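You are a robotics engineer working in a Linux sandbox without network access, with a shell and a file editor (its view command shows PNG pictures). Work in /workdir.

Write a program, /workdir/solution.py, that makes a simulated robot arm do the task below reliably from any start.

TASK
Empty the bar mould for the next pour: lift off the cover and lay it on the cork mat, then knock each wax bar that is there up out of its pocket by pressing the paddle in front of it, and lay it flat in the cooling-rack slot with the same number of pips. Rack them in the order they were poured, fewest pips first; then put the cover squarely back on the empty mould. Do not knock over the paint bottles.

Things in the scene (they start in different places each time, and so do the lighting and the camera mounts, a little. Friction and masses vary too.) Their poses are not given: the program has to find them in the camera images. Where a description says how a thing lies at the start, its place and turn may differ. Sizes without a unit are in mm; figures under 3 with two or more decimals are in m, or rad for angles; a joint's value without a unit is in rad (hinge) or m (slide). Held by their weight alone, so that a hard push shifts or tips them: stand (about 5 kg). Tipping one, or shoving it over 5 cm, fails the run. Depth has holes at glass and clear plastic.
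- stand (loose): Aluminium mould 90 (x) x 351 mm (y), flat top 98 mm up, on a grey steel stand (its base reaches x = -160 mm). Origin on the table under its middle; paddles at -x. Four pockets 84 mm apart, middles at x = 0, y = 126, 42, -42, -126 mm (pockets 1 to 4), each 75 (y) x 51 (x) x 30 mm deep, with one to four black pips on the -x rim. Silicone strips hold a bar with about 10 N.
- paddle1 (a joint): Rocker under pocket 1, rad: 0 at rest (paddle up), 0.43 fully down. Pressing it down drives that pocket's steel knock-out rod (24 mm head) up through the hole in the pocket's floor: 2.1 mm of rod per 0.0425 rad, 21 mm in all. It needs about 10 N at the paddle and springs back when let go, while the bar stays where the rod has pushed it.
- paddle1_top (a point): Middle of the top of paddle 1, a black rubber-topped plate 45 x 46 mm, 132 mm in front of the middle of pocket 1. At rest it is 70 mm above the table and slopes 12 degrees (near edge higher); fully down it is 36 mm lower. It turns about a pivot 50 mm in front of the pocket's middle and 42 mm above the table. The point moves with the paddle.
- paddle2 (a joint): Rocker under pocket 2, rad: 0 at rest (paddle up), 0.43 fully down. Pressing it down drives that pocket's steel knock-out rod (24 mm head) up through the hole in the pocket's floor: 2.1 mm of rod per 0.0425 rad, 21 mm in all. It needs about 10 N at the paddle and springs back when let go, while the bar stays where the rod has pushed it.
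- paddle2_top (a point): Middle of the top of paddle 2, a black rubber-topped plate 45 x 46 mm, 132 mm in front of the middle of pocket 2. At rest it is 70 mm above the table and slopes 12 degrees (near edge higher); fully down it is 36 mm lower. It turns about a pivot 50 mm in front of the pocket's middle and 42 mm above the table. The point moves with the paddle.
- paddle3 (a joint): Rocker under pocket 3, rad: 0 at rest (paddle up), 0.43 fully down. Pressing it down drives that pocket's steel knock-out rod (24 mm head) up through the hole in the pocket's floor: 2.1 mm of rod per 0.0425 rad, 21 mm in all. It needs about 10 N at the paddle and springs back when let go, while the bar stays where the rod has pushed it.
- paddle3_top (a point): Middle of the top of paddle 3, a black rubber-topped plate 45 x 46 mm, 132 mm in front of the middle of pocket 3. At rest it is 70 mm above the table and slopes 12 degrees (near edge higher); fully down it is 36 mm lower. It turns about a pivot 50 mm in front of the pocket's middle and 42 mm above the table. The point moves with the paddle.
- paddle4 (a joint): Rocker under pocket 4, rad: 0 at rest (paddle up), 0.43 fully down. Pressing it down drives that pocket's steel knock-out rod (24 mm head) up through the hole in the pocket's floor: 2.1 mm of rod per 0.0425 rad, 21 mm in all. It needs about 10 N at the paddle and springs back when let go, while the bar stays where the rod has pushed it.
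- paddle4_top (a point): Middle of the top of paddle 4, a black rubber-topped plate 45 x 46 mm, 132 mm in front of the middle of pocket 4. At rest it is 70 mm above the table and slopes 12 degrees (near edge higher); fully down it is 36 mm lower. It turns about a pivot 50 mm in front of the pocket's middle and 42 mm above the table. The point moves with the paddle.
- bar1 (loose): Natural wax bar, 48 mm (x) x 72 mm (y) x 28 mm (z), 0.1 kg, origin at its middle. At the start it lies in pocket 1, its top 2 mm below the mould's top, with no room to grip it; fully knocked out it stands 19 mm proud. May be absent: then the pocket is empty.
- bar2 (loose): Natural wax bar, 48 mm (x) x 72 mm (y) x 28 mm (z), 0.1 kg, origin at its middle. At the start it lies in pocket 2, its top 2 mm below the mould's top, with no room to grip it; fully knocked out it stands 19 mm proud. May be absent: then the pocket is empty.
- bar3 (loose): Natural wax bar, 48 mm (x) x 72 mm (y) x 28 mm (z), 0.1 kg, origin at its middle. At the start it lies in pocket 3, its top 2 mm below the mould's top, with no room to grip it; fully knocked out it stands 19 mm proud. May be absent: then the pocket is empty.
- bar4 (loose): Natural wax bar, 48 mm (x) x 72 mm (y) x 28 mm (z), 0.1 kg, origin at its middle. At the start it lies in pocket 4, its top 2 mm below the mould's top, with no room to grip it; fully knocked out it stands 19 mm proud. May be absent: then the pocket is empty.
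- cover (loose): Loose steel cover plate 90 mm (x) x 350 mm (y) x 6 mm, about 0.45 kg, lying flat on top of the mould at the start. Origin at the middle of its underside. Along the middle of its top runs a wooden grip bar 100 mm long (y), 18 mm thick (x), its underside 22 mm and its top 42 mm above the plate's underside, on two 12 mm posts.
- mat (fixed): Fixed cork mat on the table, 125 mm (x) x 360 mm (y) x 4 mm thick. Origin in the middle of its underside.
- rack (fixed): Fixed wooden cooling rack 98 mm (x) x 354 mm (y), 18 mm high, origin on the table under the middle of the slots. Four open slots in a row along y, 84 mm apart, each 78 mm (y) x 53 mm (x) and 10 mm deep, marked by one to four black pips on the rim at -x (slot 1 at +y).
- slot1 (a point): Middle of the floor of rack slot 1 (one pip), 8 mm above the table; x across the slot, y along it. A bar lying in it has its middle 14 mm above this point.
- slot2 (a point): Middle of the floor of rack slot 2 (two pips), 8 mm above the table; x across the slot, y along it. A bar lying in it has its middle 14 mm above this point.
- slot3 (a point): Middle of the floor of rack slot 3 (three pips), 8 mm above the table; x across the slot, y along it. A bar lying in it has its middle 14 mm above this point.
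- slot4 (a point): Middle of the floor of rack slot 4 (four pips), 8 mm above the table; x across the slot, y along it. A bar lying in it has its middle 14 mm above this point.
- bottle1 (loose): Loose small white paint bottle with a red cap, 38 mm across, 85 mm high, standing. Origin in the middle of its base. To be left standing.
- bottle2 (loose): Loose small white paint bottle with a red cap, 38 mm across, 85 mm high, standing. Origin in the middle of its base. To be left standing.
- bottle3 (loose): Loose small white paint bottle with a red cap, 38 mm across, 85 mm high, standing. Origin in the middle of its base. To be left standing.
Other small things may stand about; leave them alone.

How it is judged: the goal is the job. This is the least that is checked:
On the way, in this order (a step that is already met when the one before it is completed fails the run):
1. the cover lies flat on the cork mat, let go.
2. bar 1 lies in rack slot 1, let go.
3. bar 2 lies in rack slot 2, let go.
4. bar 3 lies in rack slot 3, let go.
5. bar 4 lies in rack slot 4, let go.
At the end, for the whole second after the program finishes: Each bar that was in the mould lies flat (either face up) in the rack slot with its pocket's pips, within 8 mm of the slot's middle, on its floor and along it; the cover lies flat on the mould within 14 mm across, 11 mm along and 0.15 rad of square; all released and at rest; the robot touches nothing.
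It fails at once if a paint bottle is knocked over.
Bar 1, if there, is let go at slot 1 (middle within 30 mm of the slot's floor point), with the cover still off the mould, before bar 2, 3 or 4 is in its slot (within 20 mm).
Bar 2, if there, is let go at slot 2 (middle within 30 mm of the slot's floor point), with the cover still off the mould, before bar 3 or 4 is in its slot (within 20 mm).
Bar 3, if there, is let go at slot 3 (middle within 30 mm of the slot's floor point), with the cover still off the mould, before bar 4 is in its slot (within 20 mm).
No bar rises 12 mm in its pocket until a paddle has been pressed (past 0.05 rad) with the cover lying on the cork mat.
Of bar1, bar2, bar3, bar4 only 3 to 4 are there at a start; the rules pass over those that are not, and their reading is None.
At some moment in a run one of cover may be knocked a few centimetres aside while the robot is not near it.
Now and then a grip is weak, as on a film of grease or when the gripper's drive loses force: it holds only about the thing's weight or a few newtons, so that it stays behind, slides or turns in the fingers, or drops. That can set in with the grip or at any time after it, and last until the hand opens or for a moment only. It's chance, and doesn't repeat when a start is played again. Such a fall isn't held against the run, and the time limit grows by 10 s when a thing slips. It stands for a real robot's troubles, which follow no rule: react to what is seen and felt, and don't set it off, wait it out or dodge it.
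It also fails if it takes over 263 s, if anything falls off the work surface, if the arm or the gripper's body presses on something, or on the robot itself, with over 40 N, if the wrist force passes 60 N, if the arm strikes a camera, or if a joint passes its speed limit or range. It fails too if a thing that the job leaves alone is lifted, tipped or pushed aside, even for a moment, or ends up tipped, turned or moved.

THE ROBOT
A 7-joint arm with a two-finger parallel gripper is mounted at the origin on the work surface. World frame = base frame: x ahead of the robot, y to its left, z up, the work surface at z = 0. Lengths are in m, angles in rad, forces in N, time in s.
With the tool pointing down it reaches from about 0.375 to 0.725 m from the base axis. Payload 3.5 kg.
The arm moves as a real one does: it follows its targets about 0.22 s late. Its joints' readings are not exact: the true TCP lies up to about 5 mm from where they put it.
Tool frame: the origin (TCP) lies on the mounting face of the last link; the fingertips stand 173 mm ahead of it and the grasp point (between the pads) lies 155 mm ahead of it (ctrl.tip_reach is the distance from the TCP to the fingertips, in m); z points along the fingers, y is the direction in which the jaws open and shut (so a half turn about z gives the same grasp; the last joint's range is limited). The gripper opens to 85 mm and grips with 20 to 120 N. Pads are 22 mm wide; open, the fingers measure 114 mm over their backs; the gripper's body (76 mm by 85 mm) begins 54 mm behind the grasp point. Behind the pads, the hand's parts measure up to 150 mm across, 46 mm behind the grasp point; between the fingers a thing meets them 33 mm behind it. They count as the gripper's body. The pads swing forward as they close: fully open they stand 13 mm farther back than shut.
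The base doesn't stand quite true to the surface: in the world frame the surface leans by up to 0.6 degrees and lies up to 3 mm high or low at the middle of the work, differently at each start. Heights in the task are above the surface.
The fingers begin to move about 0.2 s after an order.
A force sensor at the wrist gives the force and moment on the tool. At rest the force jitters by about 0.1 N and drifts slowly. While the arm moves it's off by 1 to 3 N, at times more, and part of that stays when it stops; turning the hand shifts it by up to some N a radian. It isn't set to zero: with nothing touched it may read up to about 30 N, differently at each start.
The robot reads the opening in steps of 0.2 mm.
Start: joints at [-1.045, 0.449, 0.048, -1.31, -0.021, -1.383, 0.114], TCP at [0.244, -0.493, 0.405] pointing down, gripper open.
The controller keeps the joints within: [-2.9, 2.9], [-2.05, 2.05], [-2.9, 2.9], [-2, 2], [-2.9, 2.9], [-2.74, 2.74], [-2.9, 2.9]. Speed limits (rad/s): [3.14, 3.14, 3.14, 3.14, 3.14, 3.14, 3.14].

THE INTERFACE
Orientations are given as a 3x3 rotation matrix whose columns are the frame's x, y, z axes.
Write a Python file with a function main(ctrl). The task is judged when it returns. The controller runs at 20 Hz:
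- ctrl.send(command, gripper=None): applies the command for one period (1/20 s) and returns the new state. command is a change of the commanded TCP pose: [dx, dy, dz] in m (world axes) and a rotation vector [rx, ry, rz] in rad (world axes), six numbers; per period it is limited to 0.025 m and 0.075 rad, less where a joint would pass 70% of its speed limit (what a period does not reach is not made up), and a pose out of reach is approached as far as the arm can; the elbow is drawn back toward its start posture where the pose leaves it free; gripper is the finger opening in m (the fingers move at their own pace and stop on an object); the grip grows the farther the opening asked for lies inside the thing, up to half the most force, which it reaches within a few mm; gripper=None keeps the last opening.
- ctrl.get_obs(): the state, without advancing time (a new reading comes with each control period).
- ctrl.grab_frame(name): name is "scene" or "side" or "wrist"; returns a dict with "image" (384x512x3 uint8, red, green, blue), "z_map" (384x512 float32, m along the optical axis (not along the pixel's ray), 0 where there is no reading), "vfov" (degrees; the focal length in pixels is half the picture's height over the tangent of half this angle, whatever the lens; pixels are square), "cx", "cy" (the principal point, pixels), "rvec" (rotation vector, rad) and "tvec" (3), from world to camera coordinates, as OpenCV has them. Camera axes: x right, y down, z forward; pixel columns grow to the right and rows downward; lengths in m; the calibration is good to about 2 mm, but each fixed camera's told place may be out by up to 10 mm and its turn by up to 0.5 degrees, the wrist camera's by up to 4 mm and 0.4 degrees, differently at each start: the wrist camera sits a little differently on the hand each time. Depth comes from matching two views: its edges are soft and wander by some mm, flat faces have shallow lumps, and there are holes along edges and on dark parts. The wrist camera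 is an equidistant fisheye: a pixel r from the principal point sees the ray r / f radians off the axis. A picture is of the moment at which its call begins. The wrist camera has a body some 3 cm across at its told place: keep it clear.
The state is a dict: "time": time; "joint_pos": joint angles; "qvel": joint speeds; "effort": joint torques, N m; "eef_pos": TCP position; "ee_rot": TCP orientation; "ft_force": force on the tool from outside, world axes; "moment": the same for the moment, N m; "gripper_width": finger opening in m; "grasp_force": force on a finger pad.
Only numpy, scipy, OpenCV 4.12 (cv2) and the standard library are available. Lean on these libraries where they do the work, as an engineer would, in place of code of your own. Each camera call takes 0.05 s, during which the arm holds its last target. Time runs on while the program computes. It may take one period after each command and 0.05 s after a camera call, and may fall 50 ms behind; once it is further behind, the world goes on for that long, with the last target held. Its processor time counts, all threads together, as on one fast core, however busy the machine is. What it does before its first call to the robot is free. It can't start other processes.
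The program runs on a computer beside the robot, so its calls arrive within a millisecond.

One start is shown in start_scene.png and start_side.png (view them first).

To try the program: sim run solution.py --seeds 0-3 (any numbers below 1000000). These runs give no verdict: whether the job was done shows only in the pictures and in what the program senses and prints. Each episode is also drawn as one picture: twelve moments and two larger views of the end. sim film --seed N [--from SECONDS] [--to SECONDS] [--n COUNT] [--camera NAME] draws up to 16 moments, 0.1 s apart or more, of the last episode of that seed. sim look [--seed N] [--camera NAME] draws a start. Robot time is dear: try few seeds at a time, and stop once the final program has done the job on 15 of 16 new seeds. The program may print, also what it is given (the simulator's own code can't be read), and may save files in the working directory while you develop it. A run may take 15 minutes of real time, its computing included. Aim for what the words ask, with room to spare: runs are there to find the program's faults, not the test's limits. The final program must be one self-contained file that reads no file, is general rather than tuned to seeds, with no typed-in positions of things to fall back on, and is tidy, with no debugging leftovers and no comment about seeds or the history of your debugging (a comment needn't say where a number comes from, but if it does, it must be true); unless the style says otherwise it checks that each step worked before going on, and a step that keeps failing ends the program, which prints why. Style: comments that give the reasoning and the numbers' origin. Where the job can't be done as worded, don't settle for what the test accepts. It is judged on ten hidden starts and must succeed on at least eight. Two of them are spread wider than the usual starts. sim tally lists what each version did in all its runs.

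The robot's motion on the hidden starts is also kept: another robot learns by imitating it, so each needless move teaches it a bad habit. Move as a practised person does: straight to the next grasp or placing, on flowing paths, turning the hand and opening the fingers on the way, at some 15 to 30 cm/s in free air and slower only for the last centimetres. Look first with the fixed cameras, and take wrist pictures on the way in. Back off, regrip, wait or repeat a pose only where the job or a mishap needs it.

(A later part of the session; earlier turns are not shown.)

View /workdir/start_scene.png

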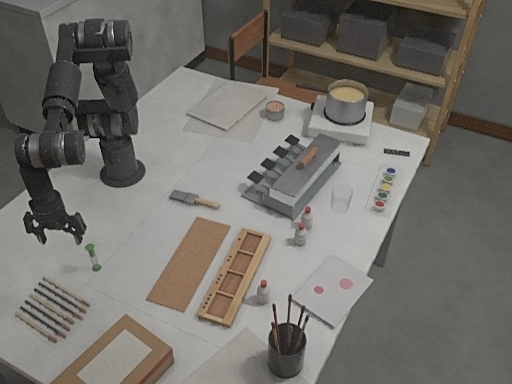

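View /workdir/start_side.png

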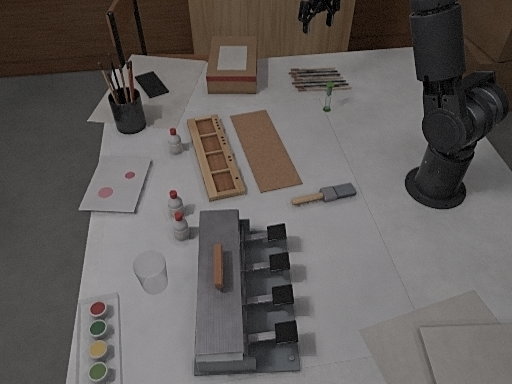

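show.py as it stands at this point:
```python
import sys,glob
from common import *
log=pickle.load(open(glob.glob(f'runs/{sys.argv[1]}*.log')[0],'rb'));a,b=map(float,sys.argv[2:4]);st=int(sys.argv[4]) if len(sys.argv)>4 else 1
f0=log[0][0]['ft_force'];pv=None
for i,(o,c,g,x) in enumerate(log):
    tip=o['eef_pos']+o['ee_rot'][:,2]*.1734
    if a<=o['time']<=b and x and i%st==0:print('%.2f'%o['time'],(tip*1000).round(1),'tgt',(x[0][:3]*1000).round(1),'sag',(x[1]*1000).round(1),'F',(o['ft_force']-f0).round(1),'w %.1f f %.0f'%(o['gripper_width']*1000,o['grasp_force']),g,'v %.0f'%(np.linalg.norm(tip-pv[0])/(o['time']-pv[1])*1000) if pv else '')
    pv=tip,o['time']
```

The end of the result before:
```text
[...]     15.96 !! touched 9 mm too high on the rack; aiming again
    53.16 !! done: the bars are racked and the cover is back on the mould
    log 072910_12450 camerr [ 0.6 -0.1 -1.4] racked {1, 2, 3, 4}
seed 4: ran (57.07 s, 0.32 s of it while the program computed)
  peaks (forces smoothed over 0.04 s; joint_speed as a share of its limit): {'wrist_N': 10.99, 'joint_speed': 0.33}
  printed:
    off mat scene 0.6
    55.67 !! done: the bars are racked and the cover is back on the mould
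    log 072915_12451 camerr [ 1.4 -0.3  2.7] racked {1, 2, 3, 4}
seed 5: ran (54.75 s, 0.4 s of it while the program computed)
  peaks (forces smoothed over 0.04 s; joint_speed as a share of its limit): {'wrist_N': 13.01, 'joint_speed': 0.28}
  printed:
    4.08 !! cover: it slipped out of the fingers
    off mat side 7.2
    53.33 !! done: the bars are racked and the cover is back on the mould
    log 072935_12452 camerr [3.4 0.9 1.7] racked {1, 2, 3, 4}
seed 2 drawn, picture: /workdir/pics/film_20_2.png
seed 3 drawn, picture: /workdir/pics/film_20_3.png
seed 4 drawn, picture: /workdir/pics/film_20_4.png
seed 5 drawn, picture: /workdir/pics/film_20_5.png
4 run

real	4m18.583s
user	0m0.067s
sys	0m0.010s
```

```bash
cd /workdir; awk '$1>11 && $1<19' runs/072910*.txt; python3 show.py 072910 14.1 17.4 2; echo; awk '$1>15 && $1<20.5' runs/073021*.txt;  python3 show.py 073021 17.2 19.4 2; awk '$1<9' runs/072935*.txt; python3 show.py 072935 3.2 6 2
```

```text
12.11 > put ['rack']
12.46   see_load pic18 load None [  0.   -1.6  17.4 -13.6   4.9  -0.3] hand [568.  -9. 132.]
12.56   measure pic18 rack False [ 567.7  295.8   20.8 -133.   -14.8   13.5] hand [568.  -9. 132.]
13.26   see_load pic19 load None [-0.2 -1.5 17.3 -4.1  6.7 -0.7] hand [577. 195. 113.]
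13.36   measure pic19 rack True [ 570.3  296.4   20.7 -126.7  -17.2   12.8] hand [577. 195. 113.]
13.71   see_load pic20 load None [  0.   -1.6  17.3 -18.3   6.7  -0.4] hand [583. 312.  87.]
13.81   measure pic20 rack True [ 569.8  296.8   19.9 -128.5  -17.5   12.1] hand [583. 312.  87.]
14.01   see_load pic21 load None [ -0.2  -1.3  17.2 -17.2   5.    0.9] hand [585. 389.  68.]
14.11   measure pic21 rack True [ 569.1  296.5   19.6 -131.4  -15.8   12.3] hand [585. 389.  68.]
14.76 !! touched 10 mm too high on the rack; aiming again
14.76   see_load pic22 load None [ -0.   -1.6  17.3 -14.4   5.2   1.2] hand [588. 421.  31.]
14.86   measure pic22 rack True [ 568.5  296.4   19.4 -132.3  -15.6   12.1] hand [588. 421.  31.]
15.96 !! touched 9 mm too high on the rack; aiming again
15.96   see_load pic23 load None [ -0.1  -1.7  17.3 -11.6   6.3  11.3] hand [585. 424.  31.]
16.06   measure pic23 rack True [ 568.8  295.9   19.2 -126.   -16.    15.1] hand [585. 424.  31.]
17.46 > release []
17.91   see_bar pic24 bar True [ 583.8  420.6   38.7 -117.5  -17.7   15.4] hand [584. 421.  21.]
17.91 > go_to_paddle [2]
14.16 [585.6 413.1  57.9] tgt [586.2 423.2  41.9] sag [-3.2 -0.6  1.8 -2.9  5.2 -0.1] F [-0.8  1.  -0.7] w 46.6 f 63 0.038 v 131
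14.26 [585.6 419.   50.8] tgt [586.1 423.   37.9] sag [-3.4 -0.4  1.8 -2.4  4.8  0.3] F [-0.3  0.4 -1.9] w 46.6 f 63 0.038 v 86
14.36 [585.5 420.5  44.2] tgt [586.1 422.8  35.3] sag [-3.6 -0.7  1.9 -2.1  4.7  0.4] F [-0.  -0.2 -1.4] w 46.6 f 63 0.038 v 62
14.46 [586.1 421.2  39.5] tgt [586.  422.7  32.8] sag [-3.7 -1.3  1.9 -2.1  4.8  0.3] F [-0.   0.3 -1.3] w 46.6 f 63 0.038 v 44
14.56 [586.7 421.3  35.9] tgt [586.  422.7  30.3] sag [-3.4 -1.7  1.9 -2.2  4.8  0.1] F [-0.1 -0.4 -1.8] w 46.6 f 63 0.038 v 34
14.66 [587.6 421.   33.1] tgt [586.  422.7  27.8] sag [-2.9 -2.1  1.9 -2.5  4.7  0. ] F [-0.2 -0.2 -1.5] w 46.6 f 63 0.038 v 29
14.76 [588.4 420.8  31.5] tgt [586.  422.7  25.3] sag [-2.1 -2.7  1.9 -3.   4.6  0.1] F [-0.  -1.   4.7] w 46.6 f 64 0.038 v 10
14.91 [588.7 421.1  31.3] tgt [588.4 420.8  32.9] sag [-1.7 -3.   1.9 -3.3  4.5  0. ] F [-2.4 -2.5 13.2] w 46.6 f 65 0.038 v 4
15.01 [588.7 421.1  31.3] tgt [587.7 421.3  33.8] sag [-1.7 -3.   1.9 -3.3  4.5  0. ] F [-0.5 -1.7  9.9] w 46.6 f 64 0.038 v 1
15.11 [588.7 421.1  31.4] tgt [586.7 422.   34.7] sag [-1.3 -3.1  1.9 -3.3  4.1 -0.2] F [ 0.7 -1.9  5.8] w 46.6 f 64 0.038 v 1
15.21 [587.8 422.5  31.4] tgt [585.7 422.7  35.2] sag [-1.1 -2.9  1.8 -3.3  3.3 -0.7] F [ 1.1 -1.   4.6] w 46.6 f 63 0.038 v 19
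15.31 [586.  422.8  31.5] tgt [585.4 422.8  35.2] sag [-1.4 -2.4  1.5 -3.4  3.2 -0.7] F [-0.2 -0.1 -1.6] w 46.6 f 63 0.038 v 15
15.41 [585.  423.2  32.7] tgt [585.4 422.8  34.6] sag [-1.8 -2.2  1.2 -3.5  3.4 -0.8] F [ 0.1 -0.2 -1.4] w 46.6 f 63 0.038 v 16
15.51 [584.6 423.4  33.6] tgt [585.4 422.8  33.1] sag [-2.1 -2.   0.9 -3.5  3.6 -0.9] F [ 0.5 -0.2 -1.6] w 46.6 f 63 0.038 v 8
15.61 [584.3 423.4  33.6] tgt [585.4 422.8  30.8] sag [-2.4 -1.8  0.9 -3.5  3.7 -0.9] F [ 0.1  0.1 -1.4] w 46.6 f 63 0.038 v 5
15.71 [583.9 423.4  33.1] tgt [585.4 422.8  28.3] sag [-2.9 -1.7  0.8 -3.4  4.  -1. ] F [ 0.6 -0.4 -1.4] w 46.6 f 63 0.038 v 6
15.81 [584.2 424.   32.7] tgt [585.4 422.8  25.8] sag [-3.4 -1.5  0.9 -3.3  4.2 -1. ] F [ 0.4 -0.3 -1.2] w 46.6 f 63 0.038 v 10
15.91 [584.7 424.5  31.4] tgt [585.4 422.8  23.5] sag [-3.6 -0.8  1.1 -3.1  4.2 -0.7] F [-0.  -0.3  2.1] w 46.6 f 63 0.038 v 21
16.06 [584.4 423.7  27.1] tgt [584.8 424.3  31.8] sag [-3.6 -0.3  1.3 -2.7  4.1 -0.4] F [-0.7 -0.4 -2.3] w 46.6 f 63 0.038 v 38
16.16 [584.8 422.8  26. ] tgt [584.9 424.   32.8] sag [-3.6 -0.3  1.3 -2.7  4.1 -0.4] F [ 0.4 -0.2 -0.8] w 46.6 f 63 0.038 v 13
16.26 [584.1 422.4  26.6] tgt [584.9 423.3  33.8] sag [-3.8 -0.8  1.2 -2.7  4.3 -0.5] F [-0.1 -0.1 -0.6] w 46.6 f 63 0.038 v 16
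16.36 [584.4 422.   28.5] tgt [585.  422.7  34.9] sag [-4.3 -1.5  1.  -2.6  4.8 -0.9] F [-0.2 -0.7 -1.4] w 46.6 f 63 0.038 v 25
16.46 [585.3 422.   31.3] tgt [585.  422.4  35. ] sag [-4.1 -1.9  0.7 -2.6  5.2 -1.3] F [-0.3 -0.3 -1.2] w 46.6 f 63 0.038 v 28
16.56 [586.  421.8  33.3] tgt [585.  422.4  34.4] sag [-3.6 -2.1  0.5 -2.7  5.4 -1.4] F [-0.1 -0.2 -1.6] w 46.6 f 63 0.038 v 18
16.66 [586.1 422.   34.3] tgt [585.  422.4  32.9] sag [-3.2 -2.3  0.4 -3.   5.5 -1.4] F [-0.2 -0.2 -1.4] w 46.6 f 63 0.038 v 8
16.76 [585.8 422.6  34.6] tgt [585.  422.4  30.6] sag [-2.9 -2.2  0.4 -3.2  5.4 -1.3] F [ 0.  -0.3 -1.4] w 46.6 f 63 0.038 v 7
16.86 [585.8 423.3  34.3] tgt [585.  422.4  28.1] sag [-2.8 -1.9  0.5 -3.3  5.3 -1.2] F [-0.1  0.  -1.4] w 46.6 f 63 0.038 v 11
16.96 [585.3 423.7  32.9] tgt [585.  422.4  25.6] sag [-2.6 -1.4  0.7 -3.3  5.1 -0.9] F [ 0.1  0.2 -0.9] w 46.6 f 63 0.038 v 16
17.06 [585.  423.9  31.3] tgt [585.  422.4  23.4] sag [-2.7 -0.9  0.8 -3.2  4.8 -0.5] F [ 0.3  0.1 -1.1] w 46.6 f 63 0.038 v 16
17.16 [584.6 423.9  29. ] tgt [585.  422.4  21.7] sag [-2.8 -0.4  1.  -3.1  4.6  0. ] F [ 0.4  0.2 -1.6] w 46.6 f 63 0.038 v 28
17.26 [584.2 423.4  25.9] tgt [585.  422.4  20.6] sag [-3.1 -0.1  1.2 -2.9  4.4  0.4] F [ 0.2 -0.5 -1.9] w 46.6 f 63 0.038 v 32
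17.36 [584.1 422.9  23.4] tgt [585.  422.4  19.8] sag [-3.4 -0.   1.4 -2.7  4.3  0.6] F [-0.1 -0.4 -1.2] w 46.6 f 63 0.038 v 24

15.38   see_load pic20 load None [-0.  -2.7 17.6 -9.5  6.7  1.7] hand [622. 314. 139.]
15.47   measure pic20 rack False [ 621.9 -270.7   19.1 -171.4   -3.5    7.1] hand [622. 314. 139.]
16.32   see_load pic21 load None [-0.2 -2.9 17.7 -6.6  6.2  3.5] hand [634.  66. 134.]
16.43   measure pic21 rack False [ 621.9 -270.7   19.1 -171.4   -3.5    7.1] hand [634.  66. 134.]
16.77   see_load pic22 load None [-0.2 -2.5 17.7  5.   8.1  1. ] hand [638. -52. 119.]
16.88   measure pic22 rack True [ 621.9 -268.5   18.4 -169.1   -2.9    9.4] hand [638. -52. 119.]
17.12   see_load pic23 load None [-0.1 -2.8 17.7  5.7  5.8  1.1] hand [ 641. -125.   72.]
17.23   measure pic23 rack True [ 622.6 -268.6   18.7 -170.2   -3.7    9.2] hand [ 641. -125.   72.]
17.82 !! touched 9 mm too high on the rack; aiming again
17.82   see_load pic24 load None [-0.3 -2.4 17.7 -4.2  3.  14. ] hand [ 645. -140.   30.]
17.93   measure pic24 rack True [ 622.6 -268.6   18.8 -171.4   -3.2    8.6] hand [ 645. -140.   30.]
19.32 > release []
19.77   see_bar pic25 bar True [ 643.6 -144.8   37.7 -173.4   -4.4   11.9] hand [ 643. -141.   20.]
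19.77 > go_to_paddle [2]
17.27 [ 642.1 -141.    54.2] tgt [ 644.1 -141.9   37.5] sag [-3.8  0.3  0.8 -3.2  5.2  1. ] F [ 0.3  0.2 -0.9] w 46.6 f 63 0.038 v 105
17.38 [ 644.1 -142.4   46.4] tgt [ 644.3 -141.9   34.6] sag [-3.9 -0.9  0.8 -3.7  5.2  0.9] F [-0.   0.8 -1.1] w 46.6 f 63 0.038 v 75
17.48 [ 645.5 -142.1   40.7] tgt [ 644.5 -141.8   32.2] sag [-3.2 -1.1  0.8 -3.9  4.9  1. ] F [ 0.3 -0.8 -1.8] w 46.6 f 63 0.038 v 54
17.57 [ 645.5 -141.    36.3] tgt [ 644.7 -141.7   29.8] sag [-2.7 -0.7  0.9 -3.8  4.5  1.1] F [ 0.5  0.1 -1.1] w 46.6 f 63 0.038 v 43
17.68 [ 645.3 -139.3   33. ] tgt [ 644.7 -141.7   27.3] sag [-2.5  0.   0.9 -3.4  4.3  1.2] F [-0.1 -0.1 -1.1] w 46.6 f 63 0.038 v 37
17.77 [ 645.  -139.4   30. ] tgt [ 644.7 -141.7   24.8] sag [-2.4  1.2  0.9 -2.7  4.2  1.2] F [-0.4 -0.   2.2] w 46.6 f 63 0.038 v 32
17.93 [ 645.3 -140.5   28.9] tgt [ 645.  -139.8   30.6] sag [-2.4  1.5  0.9 -2.1  4.2  1.3] F [-2.8  3.5 20.2] w 46.6 f 65 0.038 v 10
18.02 [ 645.5 -140.7   28.8] tgt [ 644.9 -140.1   31.5] sag [-2.4  1.5  0.9 -2.1  4.2  1.3] F [-2.   3.1 20.2] w 46.6 f 66 0.038 v 1
18.12 [ 645.4 -140.6   29. ] tgt [ 644.9 -141.    32.4] sag [-2.4  1.5  0.9 -2.1  4.2  1.3] F [ 0.3  3.1 17. ] w 46.6 f 65 0.038 v 3
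18.23 [ 645.4 -140.9   29.3] tgt [ 644.8 -141.9   33.4] sag [-2.1  1.4  0.9 -2.   3.9  1.5] F [ 0.8  3.2 12.2] w 46.6 f 65 0.038 v 7
18.32 [ 643.5 -142.7   29.4] tgt [ 644.8 -142.4   33.5] sag [-2.2  1.   0.7 -2.   3.7  1.7] F [ 0.3 -0.2  0.6] w 46.6 f 63 0.038 v 30
18.43 [ 642.2 -143.3   29.7] tgt [ 644.8 -142.4   33.3] sag [-3.4  0.2  0.3 -2.2  4.2  1.7] F [-0.4 -0.  -1.2] w 46.6 f 63 0.038 v 12
18.52 [ 643.  -143.1   30.9] tgt [ 644.8 -142.4   32.3] sag [-4.2 -0.1 -0.1 -2.4  4.9  1.8] F [ 0.1  0.5 -1.8] w 46.6 f 63 0.038 v 18
18.62 [ 644.4 -142.7   32. ] tgt [ 644.8 -142.4   30.4] sag [-4.2  0.  -0.3 -2.5  5.4  1.9] F [ 0.3 -0.1 -1. ] w 46.6 f 63 0.038 v 16
18.73 [ 645.1 -142.9   32.3] tgt [ 644.8 -142.4   27.9] sag [-3.8 -0.1 -0.3 -2.5  5.4  1.9] F [ 0.4  0.1 -0.9] w 46.6 f 63 0.038 v 5
18.82 [ 645.6 -143.1   32.3] tgt [ 644.8 -142.4   25.4] sag [-3.7 -0.4 -0.2 -2.6  5.3  1.8] F [ 0.3  0.2 -0.9] w 46.6 f 63 0.038 v 10
18.93 [ 646.7 -143.3   30.8] tgt [ 644.8 -142.4   22.9] sag [-3.1 -0.7 -0.  -2.6  4.9  1.7] F [ 0.2  0.1 -1.1] w 46.6 f 63 0.038 v 22
19.02 [ 646.5 -143.    27.7] tgt [ 644.8 -142.4   20.9] sag [-2.3 -0.9  0.1 -2.7  4.2  1.6] F [-0.1 -0.1 -1.5] w 46.6 f 63 0.038 v 34
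19.12 [ 645.3 -142.6   24.6] tgt [ 644.8 -142.4   19.5] sag [-2.2 -0.9  0.2 -2.8  3.7  1.5] F [ 0.4 -0.2 -0.8] w 46.6 f 63 0.038 v 32
19.23 [ 644.5 -142.4   22.2] tgt [ 644.8 -142.4   18.6] sag [-2.5 -0.8  0.3 -2.8  3.6  1.5] F [ 0.2 -0.  -0.6] w 46.6 f 63 0.038 v 23
19.32 [ 644.2 -142.4   20.5] tgt [ 644.8 -142.4   17.8] sag [-2.7 -0.8  0.4 -2.8  3.6  1.4] F [-0.5  0.   2.9] w 46.6 f 64 0.038 v 15
0.00 > move_cover ['mat']
0.00 > pick ['cover']
1.63   see_cover pic3 cover True [ 571.8 -140.2  105.5  176.6   -7.4    6. ] hand [ 412. -313.  195.]
2.13   see_cover pic4 cover True [ 572.6 -138.4  105.2  167.6   -8.5    6.8] hand [ 500. -215.  178.]
2.53   see_cover pic5 cover True [ 573.9 -138.9  104.9  169.5   -8.5    7.3] hand [ 560. -149.  156.]
3.83 > put ['mat']
4.08 !! cover: it slipped out of the fingers
4.08 > search []
4.83   see_cover pic6 cover True [ 573.  -137.6  104.9  166.5   -8.7    8.1] hand [562. -95. 189.]
4.83 > pick ['cover']
4.83   see_cover pic7 cover True [ 573.  -137.   104.9  164.9   -7.7    8.3] hand [ 564. -100.  190.]
4.98   see_cover pic8 cover True [ 573.2 -138.   104.9  165.2   -9.9    8. ] hand [ 567. -107.  190.]
5.38   see_cover pic9 cover True [ 573.3 -138.2  104.9  165.7   -8.5    8. ] hand [ 573. -130.  161.]
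6.68 > put ['mat']
7.28   see_load pic10 load None [ 0.   0.3 -9.3 -3.1 -0.2 -0.4] hand [552. -68. 151.]
7.38   measure pic10 rack False [592.5 255.   17.2 -20.    0.    0. ] hand [552. -68. 151.]
7.43   measure pic10 mat False [430.  267.5   3.6 -90.    0.    0. ] hand [552. -68. 151.]
8.03   see_load pic11 load None [ 0.   0.3 -9.3 -2.3 -0.7 -0.5] hand [484. 120. 139.]
8.13   measure pic11 rack True [600.2 260.5  23.5 -48.5   3.4  12.2] hand [484. 120. 139.]
8.18   measure pic11 mat True [436.8 275.7   8.3 -80.8  -5.4  10.2] hand [484. 120. 139.]
8.48   see_load pic12 load None [-0.   0.1 -9.3 -3.   0.3 -0.1] hand [449. 230. 121.]
8.58   measure pic12 rack True [597.8 261.5  23.2 -42.2  -3.6  13.8] hand [449. 230. 121.]
8.63   measure pic12 mat False [436.8 275.7   8.3 -80.8  -5.4  10.2] hand [449. 230. 121.]
8.93   see_load pic13 load None [-0.1  0.4 -9.3 -4.6 -0.1 -0.2] hand [437. 276.  56.]
3.23 [ 572.9 -139.5  114.7] tgt [ 573.9 -139.   113.9] sag [-2.8 -2.1  1.  -1.5  2.4 -1.3] F [0.6 0.1 0.4] w 41.8 f 0 0.007999999999999998 v 11
3.33 [ 572.9 -139.   114.1] tgt [ 573.9 -139.   113.9] sag [-2.8 -2.1  1.  -1.5  2.4 -1.3] F [0.  0.1 0.3] w 26.7 f 0 0.007999999999999998 v 7
3.43 [ 573.1 -138.8  114.1] tgt [ 573.9 -139.   113.9] sag [-2.8 -2.1  1.  -1.5  2.4 -1.3] F [0.  0.4 4.1] w 17.0 f 62 0.007999999999999998 v 5
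3.53 [ 573.2 -138.8  114.1] tgt [ 573.9 -139.   114.9] sag [-2.8 -2.1  1.  -1.5  2.4 -1.3] F [-0.2  0.2  3. ] w 17.0 f 61 0.007999999999999998 v 0
3.63 [ 573.2 -138.7  114.2] tgt [ 573.9 -139.   119.9] sag [-3.3 -2.   1.  -1.4  2.8 -1.4] F [-0.4  0.  -2. ] w 17.0 f 61 0.007999999999999998 v 1
3.73 [ 573.4 -138.4  115.2] tgt [ 573.9 -139.   128.9] sag [-3.4 -1.9  1.  -1.5  3.2 -1.3] F [ 0.3  0.5 -4.1] w 17.2 f 45 0.007999999999999998 v 17
3.83 [ 573.4 -138.4  119.2] tgt [ 573.9 -139.   140.9] sag [-3.5 -1.7  1.  -1.6  3.6 -1.2] F [ 0.5 -0.2 -4.2] w 17.2 f 38 0.007999999999999998 v 52
3.93 [ 573.3 -138.8  128.4] tgt [ 571.6 -132.6  149.5] sag [-3.6 -1.6  0.9 -1.6  4.1 -1. ] F [-0.4 -0.8 -1.9] w 17.2 f 28 0.007999999999999998 v 102
4.03 [ 573.2 -138.2  138.7] tgt [ 566.4 -117.8  153.4] sag [-3.7 -1.6  0.9 -1.7  4.5 -1. ] F [ 1.3 -0.5 -1.7] w 16.2 f 35 0.007999999999999998 v 100
4.13 [ 571.4 -133.   147.9] tgt [558.9 -96.6 153.9] sag [-3.6 -1.7  0.9 -2.1  4.5 -1.1] F [-0.3 -0.2  0.3] w 8.1 f 0 0.068 v 124
4.23 [ 567.  -115.7  152.2] tgt [553.7 -81.8 157.9] sag [-3.6 -1.7  1.  -2.4  4.3 -1.2] F [0.7 0.2 1. ] w 7.9 f 0 0.068 v 206
4.33 [561.6 -96.3 155.6] tgt [551.4 -75.5 166.4] sag [-3.5 -1.7  1.  -2.5  4.3 -1.2] F [0.9 2.4 1.1] w 14.0 f 0 0.068 v 204
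4.43 [557.2 -84.3 160.9] tgt [551.9 -76.4 177.9] sag [-3.2 -1.5  1.  -2.4  4.3 -1.2] F [1.1 1.3 0.3] w 28.8 f 0 0.068 v 124
4.53 [553.3 -79.1 168.2] tgt [556.1 -84.3 186. ] sag [-2.8 -1.1  1.1 -2.1  4.3 -1.2] F [-0.6  0.6  0.1] w 43.7 f 0 0.068 v 89
4.63 [553.3 -79.9 176.3] tgt [561.7 -94.9 189.8] sag [-3.  -1.1  1.1 -1.9  4.6 -1.1] F [ 0.8  1.  -0.2] w 58.5 f 0 0.068 v 89
4.73 [557.2 -85.7 185. ] tgt [ 566.9 -104.6  190.2] sag [-3.  -1.1  1.1 -1.8  4.8 -1.1] F [0.2 2.  1.1] w 67.9 f 0 0.068 v 122
4.83 [561.6 -95.3 189. ] tgt [ 568.3 -107.3  190. ] sag [-2.9 -1.2  1.2 -1.8  4.6 -1.1] F [ 0.1  0.4 -0.1] w 68.1 f 0 0.068 v 110
5.08 [ 567.8 -109.2  188.9] tgt [ 570.5 -122.2  174.8] sag [-2.8 -1.6  1.2 -2.3  4.2 -1.3] F [0.5 1.  0.2] w 68.1 f 0 0.055 v 25
5.18 [ 569.  -111.6  184.3] tgt [ 572.  -132.5  159.6] sag [-2.8 -1.7  1.2 -2.4  4.1 -1.4] F [0.6 0.9 1.1] w 62.2 f 0 0.055 v 76
5.28 [ 571.7 -121.4  174.5] tgt [ 572.8 -138.1  145.1] sag [-2.7 -1.6  1.2 -2.1  4.1 -1.4] F [ 0.8 -0.   0.6] w 55.0 f 0 0.055 v 154
5.38 [ 573.  -130.   160.6] tgt [ 572.9 -138.2  132.6] sag [-2.3 -1.6  1.2 -2.   3.9 -1.5] F [ 0.6  0.9 -0.7] w 55.0 f 0 0.055 v 164
5.53 [ 572.  -137.8  141.7] tgt [ 573.1 -138.2  118.7] sag [-2.3 -2.   1.2 -2.1  3.9 -1.5] F [ 0.7  0.2 -0.4] w 55.0 f 0 0.055 v 110
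5.63 [ 572.3 -138.2  130.7] tgt [ 573.2 -138.3  114.5] sag [-2.6 -2.3  1.2 -2.3  4.  -1.5] F [-0.2 -0.1 -0.3] w 55.0 f 0 0.055 v 109
5.73 [ 572.5 -138.   122.2] tgt [ 573.2 -138.3  113.9] sag [-2.8 -2.3  1.2 -2.5  4.1 -1.5] F [0.7 0.7 0.2] w 55.0 f 0 0.055 v 75
5.83 [ 572.9 -137.1  117.6] tgt [ 573.2 -138.3  113.9] sag [-2.9 -2.   1.2 -2.5  4.2 -1.5] F [ 0.1 -0.1  0.5] w 55.0 f 0 0.007999999999999998 v 40
5.93 [ 573.3 -136.7  115.5] tgt [ 573.2 -138.3  113.9] sag [-2.8 -1.2  1.3 -2.2  4.3 -1.4] F [0.1 0.3 0.3] w 55.0 f 0 0.007999999999999998 v 17
```

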